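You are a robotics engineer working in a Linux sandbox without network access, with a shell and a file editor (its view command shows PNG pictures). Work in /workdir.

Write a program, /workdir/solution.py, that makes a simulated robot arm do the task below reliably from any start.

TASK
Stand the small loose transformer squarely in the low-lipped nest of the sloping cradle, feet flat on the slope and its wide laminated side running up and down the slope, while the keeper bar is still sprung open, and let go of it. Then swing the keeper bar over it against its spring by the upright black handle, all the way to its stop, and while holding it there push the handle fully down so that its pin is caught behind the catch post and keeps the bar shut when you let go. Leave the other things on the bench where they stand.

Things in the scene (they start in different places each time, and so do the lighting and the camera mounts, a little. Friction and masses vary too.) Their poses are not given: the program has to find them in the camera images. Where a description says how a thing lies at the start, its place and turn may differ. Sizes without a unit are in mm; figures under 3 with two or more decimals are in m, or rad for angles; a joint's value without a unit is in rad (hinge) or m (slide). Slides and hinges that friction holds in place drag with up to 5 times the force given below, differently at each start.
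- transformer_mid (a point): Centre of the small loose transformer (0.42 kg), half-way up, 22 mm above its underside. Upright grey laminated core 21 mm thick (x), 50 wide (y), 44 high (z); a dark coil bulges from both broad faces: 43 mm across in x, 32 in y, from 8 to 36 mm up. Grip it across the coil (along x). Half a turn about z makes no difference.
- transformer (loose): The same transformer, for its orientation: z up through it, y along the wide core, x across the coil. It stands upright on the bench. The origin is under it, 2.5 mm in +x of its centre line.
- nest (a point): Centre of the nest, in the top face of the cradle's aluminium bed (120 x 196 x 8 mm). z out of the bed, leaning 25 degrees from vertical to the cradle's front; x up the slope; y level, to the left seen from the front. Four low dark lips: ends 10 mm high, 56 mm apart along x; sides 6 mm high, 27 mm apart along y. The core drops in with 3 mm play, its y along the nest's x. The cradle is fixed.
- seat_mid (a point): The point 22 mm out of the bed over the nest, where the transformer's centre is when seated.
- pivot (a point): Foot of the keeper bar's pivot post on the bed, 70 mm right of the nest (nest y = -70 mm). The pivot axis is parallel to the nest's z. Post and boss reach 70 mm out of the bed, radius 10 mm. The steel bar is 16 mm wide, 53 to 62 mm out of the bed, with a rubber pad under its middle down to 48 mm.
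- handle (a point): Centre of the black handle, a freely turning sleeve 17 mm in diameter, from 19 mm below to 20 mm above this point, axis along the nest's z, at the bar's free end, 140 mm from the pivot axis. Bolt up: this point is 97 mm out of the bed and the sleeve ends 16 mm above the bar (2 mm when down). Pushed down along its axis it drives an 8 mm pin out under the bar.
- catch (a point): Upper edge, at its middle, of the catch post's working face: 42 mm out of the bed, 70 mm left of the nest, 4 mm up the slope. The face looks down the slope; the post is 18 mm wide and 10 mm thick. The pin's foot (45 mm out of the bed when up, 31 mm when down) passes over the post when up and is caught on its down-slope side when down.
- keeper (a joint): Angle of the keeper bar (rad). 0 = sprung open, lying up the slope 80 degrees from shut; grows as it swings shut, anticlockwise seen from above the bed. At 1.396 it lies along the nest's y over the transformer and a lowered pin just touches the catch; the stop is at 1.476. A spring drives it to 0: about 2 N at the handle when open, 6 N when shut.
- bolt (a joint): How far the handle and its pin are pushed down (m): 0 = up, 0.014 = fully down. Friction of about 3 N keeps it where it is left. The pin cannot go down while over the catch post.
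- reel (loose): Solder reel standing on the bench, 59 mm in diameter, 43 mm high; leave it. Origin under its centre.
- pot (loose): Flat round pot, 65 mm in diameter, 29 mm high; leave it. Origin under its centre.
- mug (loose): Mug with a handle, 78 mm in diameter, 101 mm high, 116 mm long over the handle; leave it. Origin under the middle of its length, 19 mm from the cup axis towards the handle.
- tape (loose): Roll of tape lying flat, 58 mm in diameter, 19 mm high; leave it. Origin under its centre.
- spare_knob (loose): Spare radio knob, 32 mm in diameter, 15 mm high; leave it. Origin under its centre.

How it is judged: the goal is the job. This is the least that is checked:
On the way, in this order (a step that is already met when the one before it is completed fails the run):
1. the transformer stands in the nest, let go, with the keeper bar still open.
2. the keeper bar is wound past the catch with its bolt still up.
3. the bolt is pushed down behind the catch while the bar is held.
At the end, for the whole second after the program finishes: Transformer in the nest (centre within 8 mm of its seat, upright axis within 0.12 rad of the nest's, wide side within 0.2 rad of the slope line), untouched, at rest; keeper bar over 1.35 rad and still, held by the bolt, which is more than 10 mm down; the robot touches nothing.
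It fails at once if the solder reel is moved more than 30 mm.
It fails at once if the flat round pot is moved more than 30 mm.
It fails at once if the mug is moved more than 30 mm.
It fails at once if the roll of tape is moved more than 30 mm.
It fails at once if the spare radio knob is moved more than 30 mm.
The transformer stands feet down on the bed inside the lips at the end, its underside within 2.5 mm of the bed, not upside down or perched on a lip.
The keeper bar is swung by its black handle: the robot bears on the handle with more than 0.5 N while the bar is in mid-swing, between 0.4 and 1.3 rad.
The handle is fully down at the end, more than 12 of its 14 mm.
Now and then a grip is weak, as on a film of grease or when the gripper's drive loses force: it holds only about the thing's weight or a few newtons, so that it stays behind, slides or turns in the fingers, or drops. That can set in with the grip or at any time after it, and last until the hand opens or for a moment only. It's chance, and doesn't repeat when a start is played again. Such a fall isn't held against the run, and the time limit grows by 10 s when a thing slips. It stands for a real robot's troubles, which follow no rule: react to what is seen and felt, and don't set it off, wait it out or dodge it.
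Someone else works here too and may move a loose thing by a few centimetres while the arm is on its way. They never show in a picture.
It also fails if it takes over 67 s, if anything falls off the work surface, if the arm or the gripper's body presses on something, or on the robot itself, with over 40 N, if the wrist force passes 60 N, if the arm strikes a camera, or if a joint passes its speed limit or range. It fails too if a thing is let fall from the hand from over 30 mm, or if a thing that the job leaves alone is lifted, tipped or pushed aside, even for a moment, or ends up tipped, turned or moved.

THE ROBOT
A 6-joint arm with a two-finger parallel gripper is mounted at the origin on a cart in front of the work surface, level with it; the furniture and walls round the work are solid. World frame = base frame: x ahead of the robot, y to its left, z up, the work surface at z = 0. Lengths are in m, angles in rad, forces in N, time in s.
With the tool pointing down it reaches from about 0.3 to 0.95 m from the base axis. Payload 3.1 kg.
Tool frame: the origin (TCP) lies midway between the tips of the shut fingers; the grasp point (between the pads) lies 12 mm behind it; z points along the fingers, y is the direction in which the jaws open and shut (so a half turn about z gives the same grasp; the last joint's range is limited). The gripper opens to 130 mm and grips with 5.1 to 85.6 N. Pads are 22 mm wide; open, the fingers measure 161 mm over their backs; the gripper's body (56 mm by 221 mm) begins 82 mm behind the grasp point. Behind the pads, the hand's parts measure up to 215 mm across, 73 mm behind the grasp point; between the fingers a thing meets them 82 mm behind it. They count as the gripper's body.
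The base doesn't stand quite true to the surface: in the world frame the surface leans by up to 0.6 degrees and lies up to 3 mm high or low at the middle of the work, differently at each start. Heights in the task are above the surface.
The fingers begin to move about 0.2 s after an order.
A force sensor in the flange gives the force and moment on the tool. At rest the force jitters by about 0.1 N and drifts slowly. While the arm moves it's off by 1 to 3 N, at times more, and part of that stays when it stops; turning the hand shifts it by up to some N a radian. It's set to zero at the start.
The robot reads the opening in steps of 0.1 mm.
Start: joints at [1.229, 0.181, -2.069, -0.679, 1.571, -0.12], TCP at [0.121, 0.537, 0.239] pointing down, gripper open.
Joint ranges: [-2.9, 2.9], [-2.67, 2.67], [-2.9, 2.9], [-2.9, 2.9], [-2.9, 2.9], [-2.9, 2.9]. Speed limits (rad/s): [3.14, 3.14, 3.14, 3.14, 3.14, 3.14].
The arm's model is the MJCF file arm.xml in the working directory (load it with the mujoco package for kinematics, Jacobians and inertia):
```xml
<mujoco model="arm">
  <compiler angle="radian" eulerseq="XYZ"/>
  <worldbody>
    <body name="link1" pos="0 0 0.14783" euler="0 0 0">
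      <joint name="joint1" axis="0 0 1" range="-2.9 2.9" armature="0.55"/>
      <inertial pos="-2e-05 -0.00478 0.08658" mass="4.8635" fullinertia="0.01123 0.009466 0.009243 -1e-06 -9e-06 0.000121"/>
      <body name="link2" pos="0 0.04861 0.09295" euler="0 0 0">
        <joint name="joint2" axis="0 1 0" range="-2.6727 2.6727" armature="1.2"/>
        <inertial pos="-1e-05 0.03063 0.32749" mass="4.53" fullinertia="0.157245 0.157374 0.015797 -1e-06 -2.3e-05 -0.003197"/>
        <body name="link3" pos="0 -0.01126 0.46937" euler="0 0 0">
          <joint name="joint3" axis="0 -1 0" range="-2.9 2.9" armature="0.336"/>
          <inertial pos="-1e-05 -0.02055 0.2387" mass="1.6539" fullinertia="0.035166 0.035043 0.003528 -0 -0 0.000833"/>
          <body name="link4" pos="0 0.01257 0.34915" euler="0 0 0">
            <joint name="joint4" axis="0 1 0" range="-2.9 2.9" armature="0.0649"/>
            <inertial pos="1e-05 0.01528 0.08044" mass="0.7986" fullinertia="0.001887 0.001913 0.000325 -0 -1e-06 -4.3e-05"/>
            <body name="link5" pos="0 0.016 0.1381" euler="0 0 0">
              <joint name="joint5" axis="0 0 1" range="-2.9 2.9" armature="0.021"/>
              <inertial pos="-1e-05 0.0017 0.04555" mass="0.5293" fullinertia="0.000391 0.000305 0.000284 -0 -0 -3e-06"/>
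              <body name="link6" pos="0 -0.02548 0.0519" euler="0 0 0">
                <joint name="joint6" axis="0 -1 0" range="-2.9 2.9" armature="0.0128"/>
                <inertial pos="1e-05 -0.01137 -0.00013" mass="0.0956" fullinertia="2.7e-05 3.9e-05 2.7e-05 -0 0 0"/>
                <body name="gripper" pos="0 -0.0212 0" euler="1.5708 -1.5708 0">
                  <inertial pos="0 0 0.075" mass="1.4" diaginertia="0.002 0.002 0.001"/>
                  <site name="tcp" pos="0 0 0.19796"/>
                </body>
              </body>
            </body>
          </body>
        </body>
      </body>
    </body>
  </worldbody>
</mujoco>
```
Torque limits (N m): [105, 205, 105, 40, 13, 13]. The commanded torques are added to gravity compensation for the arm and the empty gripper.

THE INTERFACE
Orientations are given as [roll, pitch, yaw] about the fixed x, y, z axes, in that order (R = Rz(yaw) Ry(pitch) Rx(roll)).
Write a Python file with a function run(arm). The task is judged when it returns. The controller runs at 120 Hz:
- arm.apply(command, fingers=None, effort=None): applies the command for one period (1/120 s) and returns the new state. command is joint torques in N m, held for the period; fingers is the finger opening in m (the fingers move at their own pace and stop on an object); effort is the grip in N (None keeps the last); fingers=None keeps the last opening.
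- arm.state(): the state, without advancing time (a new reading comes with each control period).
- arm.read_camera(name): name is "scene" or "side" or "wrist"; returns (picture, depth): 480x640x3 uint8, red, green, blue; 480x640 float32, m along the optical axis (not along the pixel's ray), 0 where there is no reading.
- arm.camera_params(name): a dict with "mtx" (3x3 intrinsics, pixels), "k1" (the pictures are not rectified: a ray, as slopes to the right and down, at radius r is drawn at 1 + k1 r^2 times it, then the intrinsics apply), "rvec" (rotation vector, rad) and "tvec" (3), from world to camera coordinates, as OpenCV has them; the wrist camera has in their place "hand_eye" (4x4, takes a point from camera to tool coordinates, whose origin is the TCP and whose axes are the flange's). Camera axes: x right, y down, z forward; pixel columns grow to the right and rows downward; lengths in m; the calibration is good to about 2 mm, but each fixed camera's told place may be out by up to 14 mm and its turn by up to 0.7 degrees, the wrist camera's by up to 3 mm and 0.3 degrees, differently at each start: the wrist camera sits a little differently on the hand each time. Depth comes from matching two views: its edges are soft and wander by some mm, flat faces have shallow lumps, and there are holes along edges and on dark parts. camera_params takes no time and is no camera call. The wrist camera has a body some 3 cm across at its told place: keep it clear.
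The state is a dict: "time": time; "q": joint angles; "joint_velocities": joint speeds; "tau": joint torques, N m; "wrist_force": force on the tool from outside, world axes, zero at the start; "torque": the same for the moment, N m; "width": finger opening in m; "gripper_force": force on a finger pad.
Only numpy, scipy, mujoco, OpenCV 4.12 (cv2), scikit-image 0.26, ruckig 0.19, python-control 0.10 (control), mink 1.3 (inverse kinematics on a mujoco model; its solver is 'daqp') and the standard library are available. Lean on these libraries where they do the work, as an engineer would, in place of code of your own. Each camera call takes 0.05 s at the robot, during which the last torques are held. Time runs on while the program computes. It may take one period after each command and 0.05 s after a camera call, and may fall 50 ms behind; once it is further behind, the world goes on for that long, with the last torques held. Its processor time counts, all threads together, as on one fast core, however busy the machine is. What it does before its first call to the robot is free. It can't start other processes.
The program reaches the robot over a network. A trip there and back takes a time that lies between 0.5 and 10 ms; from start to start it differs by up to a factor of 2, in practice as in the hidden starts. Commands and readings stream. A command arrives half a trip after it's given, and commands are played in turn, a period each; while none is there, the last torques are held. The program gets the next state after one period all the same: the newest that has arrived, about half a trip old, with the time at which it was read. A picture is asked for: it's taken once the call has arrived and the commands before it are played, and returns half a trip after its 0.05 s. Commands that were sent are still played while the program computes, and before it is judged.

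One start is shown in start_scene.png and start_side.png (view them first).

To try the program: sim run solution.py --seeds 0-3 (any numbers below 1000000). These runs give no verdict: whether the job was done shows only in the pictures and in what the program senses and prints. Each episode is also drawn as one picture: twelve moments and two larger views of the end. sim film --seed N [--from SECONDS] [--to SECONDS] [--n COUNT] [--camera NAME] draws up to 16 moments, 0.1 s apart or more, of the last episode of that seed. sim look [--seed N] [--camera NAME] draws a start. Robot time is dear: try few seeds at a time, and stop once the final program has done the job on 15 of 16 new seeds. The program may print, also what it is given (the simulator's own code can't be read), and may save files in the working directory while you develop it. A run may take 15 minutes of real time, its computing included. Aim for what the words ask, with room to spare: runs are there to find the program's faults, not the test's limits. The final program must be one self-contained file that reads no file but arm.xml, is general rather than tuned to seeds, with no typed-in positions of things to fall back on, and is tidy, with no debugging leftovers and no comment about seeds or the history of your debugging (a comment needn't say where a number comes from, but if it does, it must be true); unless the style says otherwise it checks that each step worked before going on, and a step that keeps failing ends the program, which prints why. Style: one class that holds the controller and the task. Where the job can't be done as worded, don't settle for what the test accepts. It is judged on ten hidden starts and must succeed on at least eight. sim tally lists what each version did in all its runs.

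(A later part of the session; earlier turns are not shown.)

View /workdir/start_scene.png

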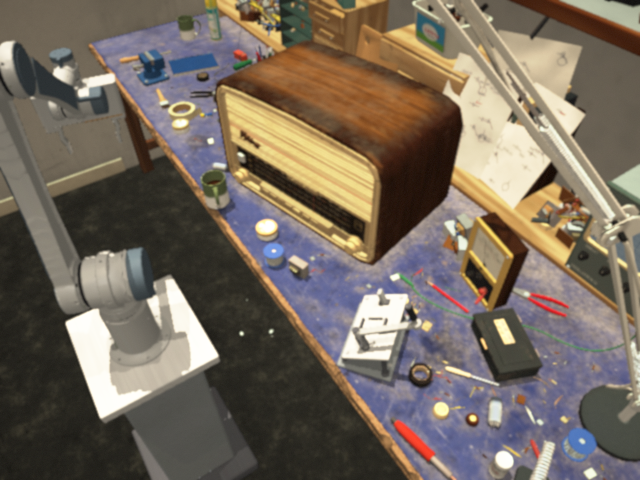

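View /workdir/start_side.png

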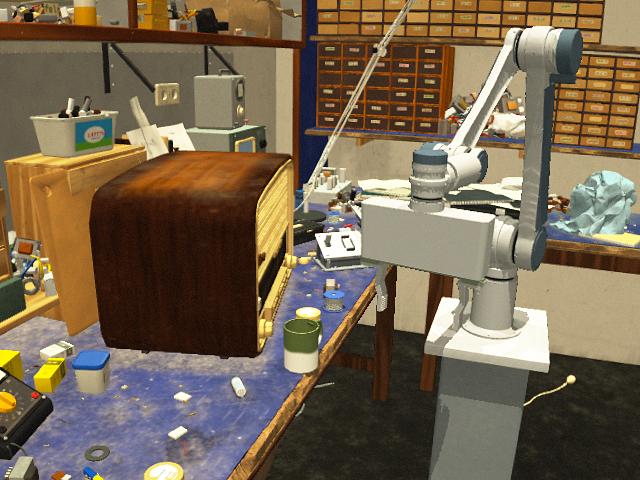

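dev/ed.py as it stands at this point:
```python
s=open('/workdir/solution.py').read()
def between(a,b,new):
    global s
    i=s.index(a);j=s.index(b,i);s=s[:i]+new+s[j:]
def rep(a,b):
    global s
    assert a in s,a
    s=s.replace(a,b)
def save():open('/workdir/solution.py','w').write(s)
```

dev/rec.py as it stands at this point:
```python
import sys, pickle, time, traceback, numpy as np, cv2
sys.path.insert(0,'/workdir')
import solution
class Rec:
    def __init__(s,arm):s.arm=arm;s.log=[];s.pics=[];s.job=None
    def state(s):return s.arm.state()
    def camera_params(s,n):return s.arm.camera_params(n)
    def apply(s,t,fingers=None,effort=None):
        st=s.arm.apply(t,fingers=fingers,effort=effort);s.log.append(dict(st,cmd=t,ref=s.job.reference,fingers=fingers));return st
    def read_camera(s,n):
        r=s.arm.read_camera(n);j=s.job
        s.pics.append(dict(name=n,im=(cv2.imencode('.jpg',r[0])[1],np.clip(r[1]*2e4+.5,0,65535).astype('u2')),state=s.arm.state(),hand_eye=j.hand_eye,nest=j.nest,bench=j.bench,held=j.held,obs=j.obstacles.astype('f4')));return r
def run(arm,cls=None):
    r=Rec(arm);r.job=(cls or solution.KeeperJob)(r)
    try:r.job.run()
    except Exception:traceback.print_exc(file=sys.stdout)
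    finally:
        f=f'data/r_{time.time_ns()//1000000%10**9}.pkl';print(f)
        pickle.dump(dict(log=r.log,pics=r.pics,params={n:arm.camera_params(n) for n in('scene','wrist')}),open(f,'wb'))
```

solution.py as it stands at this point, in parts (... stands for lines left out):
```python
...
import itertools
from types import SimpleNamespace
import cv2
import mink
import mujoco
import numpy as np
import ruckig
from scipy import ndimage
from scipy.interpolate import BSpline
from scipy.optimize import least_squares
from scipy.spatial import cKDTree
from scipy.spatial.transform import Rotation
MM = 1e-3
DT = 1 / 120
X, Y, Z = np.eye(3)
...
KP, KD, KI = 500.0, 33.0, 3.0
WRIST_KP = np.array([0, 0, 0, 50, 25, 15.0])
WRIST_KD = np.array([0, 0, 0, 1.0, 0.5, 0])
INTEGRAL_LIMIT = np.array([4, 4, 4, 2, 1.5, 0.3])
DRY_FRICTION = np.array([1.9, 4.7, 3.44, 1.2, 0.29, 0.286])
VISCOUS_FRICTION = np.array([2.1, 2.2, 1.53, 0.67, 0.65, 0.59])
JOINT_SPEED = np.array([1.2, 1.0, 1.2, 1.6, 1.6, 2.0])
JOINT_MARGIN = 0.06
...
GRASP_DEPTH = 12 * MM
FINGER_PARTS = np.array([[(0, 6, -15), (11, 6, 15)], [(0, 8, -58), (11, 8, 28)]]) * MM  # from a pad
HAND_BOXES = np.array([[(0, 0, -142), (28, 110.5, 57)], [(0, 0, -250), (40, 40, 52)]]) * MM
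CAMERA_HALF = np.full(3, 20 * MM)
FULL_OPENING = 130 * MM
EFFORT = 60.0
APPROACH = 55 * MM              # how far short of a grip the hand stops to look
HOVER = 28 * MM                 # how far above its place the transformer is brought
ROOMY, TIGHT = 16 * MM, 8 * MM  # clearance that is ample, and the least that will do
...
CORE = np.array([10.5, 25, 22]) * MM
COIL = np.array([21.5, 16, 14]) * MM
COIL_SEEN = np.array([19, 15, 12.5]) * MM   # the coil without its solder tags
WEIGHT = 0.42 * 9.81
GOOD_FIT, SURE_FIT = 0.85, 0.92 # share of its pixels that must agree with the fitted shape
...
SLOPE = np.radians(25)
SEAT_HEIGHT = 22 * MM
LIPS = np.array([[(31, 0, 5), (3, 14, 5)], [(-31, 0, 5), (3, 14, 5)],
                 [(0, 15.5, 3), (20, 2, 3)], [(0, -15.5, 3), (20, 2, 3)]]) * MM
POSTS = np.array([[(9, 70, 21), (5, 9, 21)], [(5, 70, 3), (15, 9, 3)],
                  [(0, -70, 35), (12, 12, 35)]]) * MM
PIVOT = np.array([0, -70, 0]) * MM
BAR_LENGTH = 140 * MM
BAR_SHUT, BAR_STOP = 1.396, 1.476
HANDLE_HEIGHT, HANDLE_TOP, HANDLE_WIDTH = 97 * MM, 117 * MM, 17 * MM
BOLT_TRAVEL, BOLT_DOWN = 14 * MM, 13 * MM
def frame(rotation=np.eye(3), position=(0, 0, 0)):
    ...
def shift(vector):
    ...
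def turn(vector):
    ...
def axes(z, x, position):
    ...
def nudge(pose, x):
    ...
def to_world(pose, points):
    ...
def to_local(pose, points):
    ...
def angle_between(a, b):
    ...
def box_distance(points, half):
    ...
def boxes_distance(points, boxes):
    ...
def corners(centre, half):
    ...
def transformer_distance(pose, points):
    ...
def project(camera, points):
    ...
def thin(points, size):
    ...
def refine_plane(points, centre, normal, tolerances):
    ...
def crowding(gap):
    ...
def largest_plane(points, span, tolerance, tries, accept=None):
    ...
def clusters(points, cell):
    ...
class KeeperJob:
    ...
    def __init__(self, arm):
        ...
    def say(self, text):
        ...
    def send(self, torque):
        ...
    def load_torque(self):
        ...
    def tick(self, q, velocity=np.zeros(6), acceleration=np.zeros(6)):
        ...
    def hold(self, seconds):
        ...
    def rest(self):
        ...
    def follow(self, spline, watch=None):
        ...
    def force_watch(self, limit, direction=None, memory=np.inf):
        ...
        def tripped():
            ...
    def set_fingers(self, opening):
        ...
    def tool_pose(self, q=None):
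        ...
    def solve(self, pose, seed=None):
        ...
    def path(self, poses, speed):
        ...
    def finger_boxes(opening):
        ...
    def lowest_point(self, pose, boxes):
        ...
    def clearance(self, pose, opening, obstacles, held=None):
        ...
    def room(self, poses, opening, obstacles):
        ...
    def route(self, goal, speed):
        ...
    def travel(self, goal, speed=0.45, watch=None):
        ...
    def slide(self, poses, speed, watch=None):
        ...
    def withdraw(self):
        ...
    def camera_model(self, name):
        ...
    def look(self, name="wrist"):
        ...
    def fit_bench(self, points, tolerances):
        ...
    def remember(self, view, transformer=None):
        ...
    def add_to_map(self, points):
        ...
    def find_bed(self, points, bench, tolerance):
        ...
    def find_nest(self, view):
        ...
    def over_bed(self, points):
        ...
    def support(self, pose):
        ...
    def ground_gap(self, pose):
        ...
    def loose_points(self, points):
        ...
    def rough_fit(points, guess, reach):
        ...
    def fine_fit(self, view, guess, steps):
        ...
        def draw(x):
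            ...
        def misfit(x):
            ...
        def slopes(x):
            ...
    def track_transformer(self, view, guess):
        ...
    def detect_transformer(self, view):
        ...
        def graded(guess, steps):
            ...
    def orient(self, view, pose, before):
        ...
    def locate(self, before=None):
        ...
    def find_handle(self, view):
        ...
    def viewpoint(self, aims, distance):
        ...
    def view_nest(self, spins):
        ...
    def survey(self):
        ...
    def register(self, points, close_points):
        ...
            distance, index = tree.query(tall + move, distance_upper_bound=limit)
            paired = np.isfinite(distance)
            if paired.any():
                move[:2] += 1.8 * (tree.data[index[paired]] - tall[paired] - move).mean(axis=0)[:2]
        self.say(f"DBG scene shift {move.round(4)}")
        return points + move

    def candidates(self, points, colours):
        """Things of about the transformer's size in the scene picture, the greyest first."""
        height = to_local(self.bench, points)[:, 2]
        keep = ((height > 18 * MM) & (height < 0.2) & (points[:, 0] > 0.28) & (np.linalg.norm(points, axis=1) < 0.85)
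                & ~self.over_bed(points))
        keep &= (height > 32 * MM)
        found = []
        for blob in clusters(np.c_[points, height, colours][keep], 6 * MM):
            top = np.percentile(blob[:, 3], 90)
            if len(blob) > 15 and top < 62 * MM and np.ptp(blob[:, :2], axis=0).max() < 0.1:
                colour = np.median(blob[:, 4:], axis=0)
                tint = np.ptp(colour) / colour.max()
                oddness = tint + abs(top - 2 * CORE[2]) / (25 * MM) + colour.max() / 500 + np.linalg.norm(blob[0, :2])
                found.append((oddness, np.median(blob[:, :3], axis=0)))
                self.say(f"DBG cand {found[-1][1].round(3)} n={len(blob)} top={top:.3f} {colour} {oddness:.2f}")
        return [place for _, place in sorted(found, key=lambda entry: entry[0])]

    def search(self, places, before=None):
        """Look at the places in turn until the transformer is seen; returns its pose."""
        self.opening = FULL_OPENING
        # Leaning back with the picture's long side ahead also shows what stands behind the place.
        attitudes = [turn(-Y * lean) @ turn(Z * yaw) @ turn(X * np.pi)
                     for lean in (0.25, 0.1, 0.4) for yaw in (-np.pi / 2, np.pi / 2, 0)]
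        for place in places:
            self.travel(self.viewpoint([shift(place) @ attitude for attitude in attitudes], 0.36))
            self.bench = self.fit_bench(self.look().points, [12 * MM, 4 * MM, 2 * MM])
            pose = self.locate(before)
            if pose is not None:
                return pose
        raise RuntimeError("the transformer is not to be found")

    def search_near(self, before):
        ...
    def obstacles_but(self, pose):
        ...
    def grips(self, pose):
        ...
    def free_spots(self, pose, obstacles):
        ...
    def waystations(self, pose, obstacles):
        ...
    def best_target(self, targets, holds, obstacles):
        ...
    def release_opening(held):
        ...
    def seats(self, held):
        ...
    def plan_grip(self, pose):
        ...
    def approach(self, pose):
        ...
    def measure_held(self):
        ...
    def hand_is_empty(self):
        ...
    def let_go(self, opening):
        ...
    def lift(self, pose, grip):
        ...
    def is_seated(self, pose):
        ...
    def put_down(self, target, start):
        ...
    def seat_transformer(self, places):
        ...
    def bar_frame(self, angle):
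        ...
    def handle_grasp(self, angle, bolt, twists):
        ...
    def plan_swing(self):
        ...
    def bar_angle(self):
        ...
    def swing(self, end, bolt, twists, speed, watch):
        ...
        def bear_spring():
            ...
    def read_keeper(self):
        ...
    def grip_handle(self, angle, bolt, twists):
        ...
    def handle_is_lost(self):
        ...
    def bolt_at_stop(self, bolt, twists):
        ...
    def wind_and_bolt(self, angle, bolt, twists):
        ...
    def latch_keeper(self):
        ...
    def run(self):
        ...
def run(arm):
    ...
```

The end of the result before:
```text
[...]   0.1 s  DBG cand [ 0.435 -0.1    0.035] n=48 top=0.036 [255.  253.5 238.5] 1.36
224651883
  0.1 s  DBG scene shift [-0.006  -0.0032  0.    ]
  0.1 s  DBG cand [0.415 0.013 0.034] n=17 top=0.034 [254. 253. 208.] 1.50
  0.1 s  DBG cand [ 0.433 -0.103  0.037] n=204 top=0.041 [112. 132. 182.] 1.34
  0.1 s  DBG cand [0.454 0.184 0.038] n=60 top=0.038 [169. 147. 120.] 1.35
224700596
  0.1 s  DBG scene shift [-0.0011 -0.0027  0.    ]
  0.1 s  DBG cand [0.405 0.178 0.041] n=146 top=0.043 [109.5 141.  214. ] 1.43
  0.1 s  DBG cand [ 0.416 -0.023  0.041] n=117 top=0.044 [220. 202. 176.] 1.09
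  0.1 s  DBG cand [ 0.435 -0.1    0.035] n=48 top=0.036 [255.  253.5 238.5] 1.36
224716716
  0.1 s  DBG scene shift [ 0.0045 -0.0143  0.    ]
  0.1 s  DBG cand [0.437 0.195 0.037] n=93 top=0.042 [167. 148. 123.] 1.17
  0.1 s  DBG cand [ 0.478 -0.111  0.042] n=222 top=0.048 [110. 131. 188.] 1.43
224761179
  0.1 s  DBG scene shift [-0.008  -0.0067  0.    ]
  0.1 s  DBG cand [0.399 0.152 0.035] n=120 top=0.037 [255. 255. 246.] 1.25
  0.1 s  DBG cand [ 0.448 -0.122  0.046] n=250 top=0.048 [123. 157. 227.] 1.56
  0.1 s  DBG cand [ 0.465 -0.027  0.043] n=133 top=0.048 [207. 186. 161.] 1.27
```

```bash
cd /workdir/dev; python - <<'E'
from ed import *
between("    def candidates(","    def search(",'''    def candidates(self, points, colours):
        """Where to look: at things of about the transformer's size, the dullest first, then beside them."""
        height = to_local(self.bench, points)[:, 2]
        keep = ((height > 32 * MM) & (height < 0.2) & (points[:, 0] > 0.28)
                & (np.linalg.norm(points, axis=1) < 0.85) & ~self.over_bed(points))
        found = []
        for blob in clusters(np.c_[points, height, colours][keep], 6 * MM):
            top, (red, _, blue) = np.percentile(blob[:, 3], 90), np.median(blob[:, 4:], axis=0)
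            if len(blob) > 15 and top < 62 * MM and np.ptp(blob[:, :2], axis=0).max() < 0.16:
                oddness = (blue > red) + red / 255 + abs(top - 2 * CORE[2]) / (50 * MM)
                found.append((oddness, np.median(blob[:, :3], axis=0)))
        places = [place for _, place in sorted(found, key=lambda entry: entry[0])][:3]
        return [place + Y * aside for aside in (0, 0.12) for place in places]

''')
save()
E
cd ..; F='hyp\|DBG swing\|cand\|DBG handle\|drawn\|scene shift\|DBG track 0.9\|DBG slid 0\.\|tags'; sim run dev/rec.py --seeds 15-22 | grep -v "$F"
```

```text
seed 15: ran (23.01 s, 3.22 s of it while the program computed)
  peaks (forces smoothed over 0.04 s; joint_speed as a share of its limit): {'wrist_N': 13.99, 'joint_speed': 0.66}
  printed:
      4.3 s  nest at [ 0.5464 -0.3024  0.067 ]; camera offset [1.2 3.8 0. ] mm
      9.2 s  transformer at [0.411 0.149 0.024], 0.02 rad off upright
      9.2 s  DBG grip coil=True pitch=-0.25 lean=0 aside=0 open=0.071 gap=14.3 cost=1.56 to [ 0.543 -0.294  0.087] up=0.91
     11.4 s  DBG grip coil=True pitch=-0.25 lean=0 aside=0 open=0.071 gap=13.6 cost=1.70 to [ 0.543 -0.294  0.087] up=0.91
     15.5 s  DBG seat [ 0. -0. 22.] tilt 0.000 yaw 0.000
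     20.0 s  DBG seat [ 0.4  0.1 23. ] tilt 0.007 yaw -0.010
     21.4 s  DBG seat [-0.5 -0.2 22.8] tilt 0.014 yaw 0.007
     21.4 s  the transformer stands in the nest
     21.4 s  giving up: no room to swing the keeper bar
    data/r_224896611.pkl
seed 16: ran (37.42 s, 2.49 s of it while the program computed)
  peaks (forces smoothed over 0.04 s; joint_speed as a share of its limit): {'wrist_N': 23.61, 'joint_speed': 0.64}; upsets: ['transformer was moved 20 mm at 1.8 s']
  printed:
      4.4 s  nest at [ 0.5274 -0.3104  0.0737]; camera offset [2.9 0.6 0. ] mm
      5.9 s  transformer at [ 0.493 -0.029  0.025], 0.03 rad off upright
      5.9 s  DBG grip coil=False pitch=0.00 lean=0 aside=0 open=0.078 gap=16.1 cost=2.35 to [ 0.453 -0.029  0.024] up=1.00
      7.7 s  DBG grip coil=False pitch=0.00 lean=0 aside=0 open=0.078 gap=17.5 cost=2.18 to [ 0.453 -0.03   0.024] up=1.00
     11.5 s  DBG seat [-278.3   56.5   76.2] tilt 0.438 yaw 0.059
     15.5 s  DBG seat [-277.7   57.7   77.8] tilt 0.430 yaw 0.080
     15.5 s  DBG grip coil=True pitch=0.00 lean=0 aside=0 open=0.071 gap=16.9 cost=0.45 to [ 0.523 -0.302  0.094] up=0.91
     17.0 s  DBG grip coil=True pitch=0.00 lean=0 aside=0 open=0.071 gap=15.9 cost=0.23 to [ 0.523 -0.302  0.094] up=0.91
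     20.4 s  DBG seat [ 0.  0. 22.] tilt 0.000 yaw 0.000
     24.0 s  DBG seat [ 0.3  0.8 24. ] tilt 0.003 yaw 0.002
     25.4 s  DBG seat [-1.9  0.3 23.5] tilt 0.010 yaw 0.016
     25.4 s  the transformer stands in the nest
     27.5 s  keeper at -0.010 rad, bolt 0.0 mm down
     32.1 s  keeper at 1.487 rad, bolt 0.0 mm down
     33.5 s  keeper at 1.482 rad, bolt 14.1 mm down
     36.0 s  keeper at 1.391 rad, bolt 14.5 mm down
     36.0 s  done
    data/r_224919953.pkl
seed 17: ran (26.34 s, 1.15 s of it while the program computed)
  peaks (forces smoothed over 0.04 s; joint_speed as a share of its limit): {'wrist_N': 21.01, 'joint_speed': 0.64}
  printed:
      4.7 s  nest at [ 0.4938 -0.3559  0.0714]; camera offset [-1.3  0.4  0. ] mm
      6.0 s  transformer at [ 0.432 -0.096  0.027], 0.03 rad off upright
      6.0 s  DBG grip coil=True pitch=0.00 lean=0 aside=0 open=0.071 gap=16.8 cost=0.21 to [ 0.49  -0.348  0.091] up=0.91
      7.4 s  DBG grip coil=True pitch=0.00 lean=0 aside=0 open=0.071 gap=16.0 cost=0.17 to [ 0.49  -0.348  0.091] up=0.91
     10.8 s  DBG seat [ 0.  0. 22.] tilt 0.000 yaw 0.000
     14.1 s  DBG seat [ 0.3 -0.  22.4] tilt 0.003 yaw 0.010
     15.5 s  DBG seat [-0.3 -0.4 22.4] tilt 0.019 yaw 0.021
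     15.5 s  the transformer stands in the nest
     16.5 s  keeper at 0.004 rad, bolt 0.0 mm down
     21.0 s  keeper at 1.484 rad, bolt 0.0 mm down
     22.5 s  keeper at 1.479 rad, bolt 14.0 mm down
     24.9 s  keeper at 1.393 rad, bolt 14.0 mm down
     24.9 s  done
    data/r_224895307.pkl
seed 18: ran (39.46 s, 3.74 s of it while the program computed)
  peaks (forces smoothed over 0.04 s; joint_speed as a share of its limit): {'wrist_N': 21.36, 'joint_speed': 0.65}; upsets: ['transformer was moved 35 mm at 3.9 s']
  printed:
      4.1 s  nest at [ 0.5275 -0.29    0.0721]; camera offset [3.2 0.3 0. ] mm
      5.5 s  transformer at [ 0.539 -0.077  0.025], 0.04 rad off upright
      5.5 s  DBG grip coil=False pitch=-0.25 lean=0 aside=0 open=0.078 gap=14.5 cost=4.08 to [ 0.479 -0.077  0.024] up=1.00
      7.7 s  DBG grip coil=False pitch=0.00 lean=0 aside=0 open=0.078 gap=17.3 cost=2.34 to [ 0.478 -0.097  0.024] up=1.00
      9.1 s  DBG grip coil=False pitch=0.00 lean=0 aside=0 open=0.078 gap=12.2 cost=3.07 to [ 0.478 -0.097  0.024] up=1.00
     13.0 s  DBG seat [-199.9   19.    39.9] tilt 0.438 yaw 0.162
     17.2 s  DBG seat [-199.5   20.3   41.7] tilt 0.425 yaw 0.167
     17.2 s  DBG grip coil=True pitch=0.00 lean=0 aside=0 open=0.071 gap=13.0 cost=1.13 to [ 0.524 -0.281  0.092] up=0.91
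     19.0 s  DBG grip coil=True pitch=0.00 lean=0 aside=0 open=0.071 gap=13.2 cost=0.86 to [ 0.524 -0.281  0.092] up=0.91
     22.5 s  DBG seat [ 0. -0. 22.] tilt 0.000 yaw 0.000
     25.9 s  DBG seat [ 0.2 -0.2 23.9] tilt 0.009 yaw 0.000
     27.3 s  DBG seat [-0.4 -0.4 23.6] tilt 0.022 yaw -0.002
     27.3 s  the transformer stands in the nest
     29.5 s  keeper at -0.002 rad, bolt 0.0 mm down
     34.1 s  keeper at 1.488 rad, bolt 0.0 mm down
     35.6 s  keeper at 1.485 rad, bolt 14.0 mm down
     38.0 s  keeper at 1.397 rad, bolt 14.4 mm down
     38.0 s  done
    data/r_224918692.pkl
seed 19: ran (40.22 s, 3.25 s of it while the program computed)
  peaks (forces smoothed over 0.04 s; joint_speed as a share of its limit): {'wrist_N': 23.77, 'joint_speed': 0.64}
  printed:
      4.4 s  nest at [ 0.5022 -0.3362  0.0691]; camera offset [0.5 2.4 0. ] mm
      6.0 s  transformer at [0.463 0.039 0.024], 0.01 rad off upright
      6.0 s  DBG grip coil=True pitch=0.00 lean=0.16 aside=0 open=0.071 gap=12.0 cost=2.19 to [ 0.499 -0.327  0.089] up=0.91
      7.8 s  DBG grip coil=False pitch=0.00 lean=0 aside=0 open=0.078 gap=16.2 cost=2.44 to [0.422 0.04  0.023] up=1.00
     10.2 s  DBG grip coil=False pitch=0.00 lean=0 aside=0 open=0.078 gap=16.1 cost=2.22 to [0.422 0.039 0.023] up=1.00
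     14.0 s  DBG track 1.00 [0. 0. 0.] 0.004
     14.0 s  DBG seat [-364.8   48.9  118.8] tilt 0.437 yaw 0.171
     14.9 s  DBG track 1.00 [-0.  -0.3  0. ] 0.005
     18.3 s  DBG seat [-363.8   48.4  119. ] tilt 0.436 yaw 0.167
     18.3 s  DBG grip coil=True pitch=0.00 lean=0 aside=0 open=0.071 gap=16.7 cost=0.42 to [ 0.499 -0.327  0.089] up=0.91
     19.8 s  DBG grip coil=True pitch=0.00 lean=0 aside=0 open=0.071 gap=15.3 cost=0.33 to [ 0.499 -0.327  0.089] up=0.91
     23.2 s  DBG seat [ 0.  0. 22.] tilt 0.000 yaw 0.000
     26.8 s  DBG seat [ 0.2  0.1 22.5] tilt 0.001 yaw 0.010
     28.2 s  DBG seat [-0.3 -0.1 22.6] tilt 0.016 yaw 0.014
     28.2 s  the transformer stands in the nest
     30.3 s  keeper at 0.008 rad, bolt 0.0 mm down
     34.9 s  keeper at 1.484 rad, bolt 0.0 mm down
     36.4 s  keeper at 1.477 rad, bolt 14.1 mm down
     38.8 s  keeper at 1.396 rad, bolt 14.1 mm down
     38.8 s  done
    data/r_224958162.pkl
seed 20: ran (28.18 s, 1.66 s of it while the program computed)
  peaks (forces smoothed over 0.04 s; joint_speed as a share of its limit): {'wrist_N': 29.44, 'joint_speed': 0.64}; upsets: ['transformer was moved 26 mm at 5.7 s']
  printed:
      4.7 s  nest at [ 0.4683 -0.3568  0.0725]; camera offset [1.6 1.  0. ] mm
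      6.7 s  transformer at [0.417 0.184 0.022], 0.02 rad off upright
      6.7 s  DBG grip coil=True pitch=0.00 lean=0 aside=0 open=0.071 gap=10.1 cost=1.53 to [ 0.464 -0.349  0.092] up=0.90
      8.2 s  DBG grip coil=True pitch=0.00 lean=0.08 aside=0 open=0.071 gap=15.7 cost=1.18 to [ 0.464 -0.349  0.092] up=0.90
     11.7 s  DBG seat [ 0.  0. 22.] tilt 0.000 yaw 0.000
     15.9 s  DBG seat [ 0.9  0.5 23.9] tilt 0.009 yaw -0.007
     17.3 s  DBG seat [-0.9 -0.7 23.3] tilt 0.028 yaw 0.024
     17.3 s  the transformer stands in the nest
     18.3 s  keeper at -0.000 rad, bolt 0.0 mm down
     22.9 s  keeper at 1.485 rad, bolt 0.3 mm down
     24.4 s  keeper at 1.488 rad, bolt 14.2 mm down
     26.8 s  keeper at 1.394 rad, bolt 14.7 mm down
     26.8 s  done
    data/r_224940847.pkl
seed 21: ran (27.02 s, 1.32 s of it while the program computed)
  peaks (forces smoothed over 0.04 s; joint_speed as a share of its limit): {'wrist_N': 23.36, 'joint_speed': 0.64}
  printed:
      4.3 s  nest at [ 0.5167 -0.3308  0.0734]; camera offset [-0.6 -0.6  0. ] mm
      5.7 s  transformer at [ 0.467 -0.088  0.026], 0.02 rad off upright
      5.7 s  DBG grip coil=True pitch=0.00 lean=0 aside=0 open=0.071 gap=16.7 cost=0.41 to [ 0.514 -0.322  0.093] up=0.91
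      7.0 s  DBG grip coil=True pitch=0.00 lean=0 aside=0 open=0.071 gap=15.2 cost=0.49 to [ 0.514 -0.322  0.093] up=0.91
     10.4 s  DBG seat [-0. -0. 22.] tilt 0.000 yaw 0.000
     13.7 s  DBG seat [ 0.2  0.4 23.2] tilt 0.010 yaw 0.010
     15.1 s  DBG seat [-0.3 -0.7 22.8] tilt 0.006 yaw 0.030
     15.1 s  the transformer stands in the nest
     17.2 s  keeper at -0.006 rad, bolt 0.0 mm down
     21.7 s  keeper at 1.481 rad, bolt 0.0 mm down
     23.2 s  keeper at 1.475 rad, bolt 14.1 mm down
     25.6 s  keeper at 1.382 rad, bolt 14.3 mm down
     25.6 s  done
    data/r_224958457.pkl
seed 22: ran (29.07 s, 2.61 s of it while the program computed)
  peaks (forces smoothed over 0.04 s; joint_speed as a share of its limit): {'wrist_N': 20.46, 'joint_speed': 0.64}
  printed:
      4.3 s  nest at [ 0.516  -0.3178  0.0683]; camera offset [ 1.7 -0.2  0. ] mm
      6.3 s  transformer at [0.424 0.19  0.02 ], 0.02 rad off upright
      6.3 s  DBG grip coil=True pitch=0.00 lean=0.16 aside=0 open=0.071 gap=12.0 cost=2.36 to [ 0.511 -0.31   0.088] up=0.91
      8.3 s  DBG grip coil=True pitch=0.00 lean=0.16 aside=0 open=0.071 gap=12.0 cost=2.43 to [ 0.511 -0.31   0.088] up=0.91
     11.5 s  DBG slid 1.0 width 43.6 force 56.7
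     12.4 s  DBG seat [ 0.  0. 22.] tilt 0.000 yaw 0.000
     16.7 s  DBG seat [ 0.4 -0.1 22.9] tilt 0.002 yaw 0.015
     18.1 s  DBG seat [ 0.3 -0.7 22.9] tilt 0.023 yaw 0.024
     18.1 s  the transformer stands in the nest
     19.3 s  keeper at -0.000 rad, bolt 0.0 mm down
     23.8 s  keeper at 1.483 rad, bolt 0.0 mm down
     25.2 s  keeper at 1.478 rad, bolt 14.1 mm down
     27.7 s  keeper at 1.394 rad, bolt 14.4 mm down
     27.7 s  done
    data/r_224966336.pkl
8 run
```

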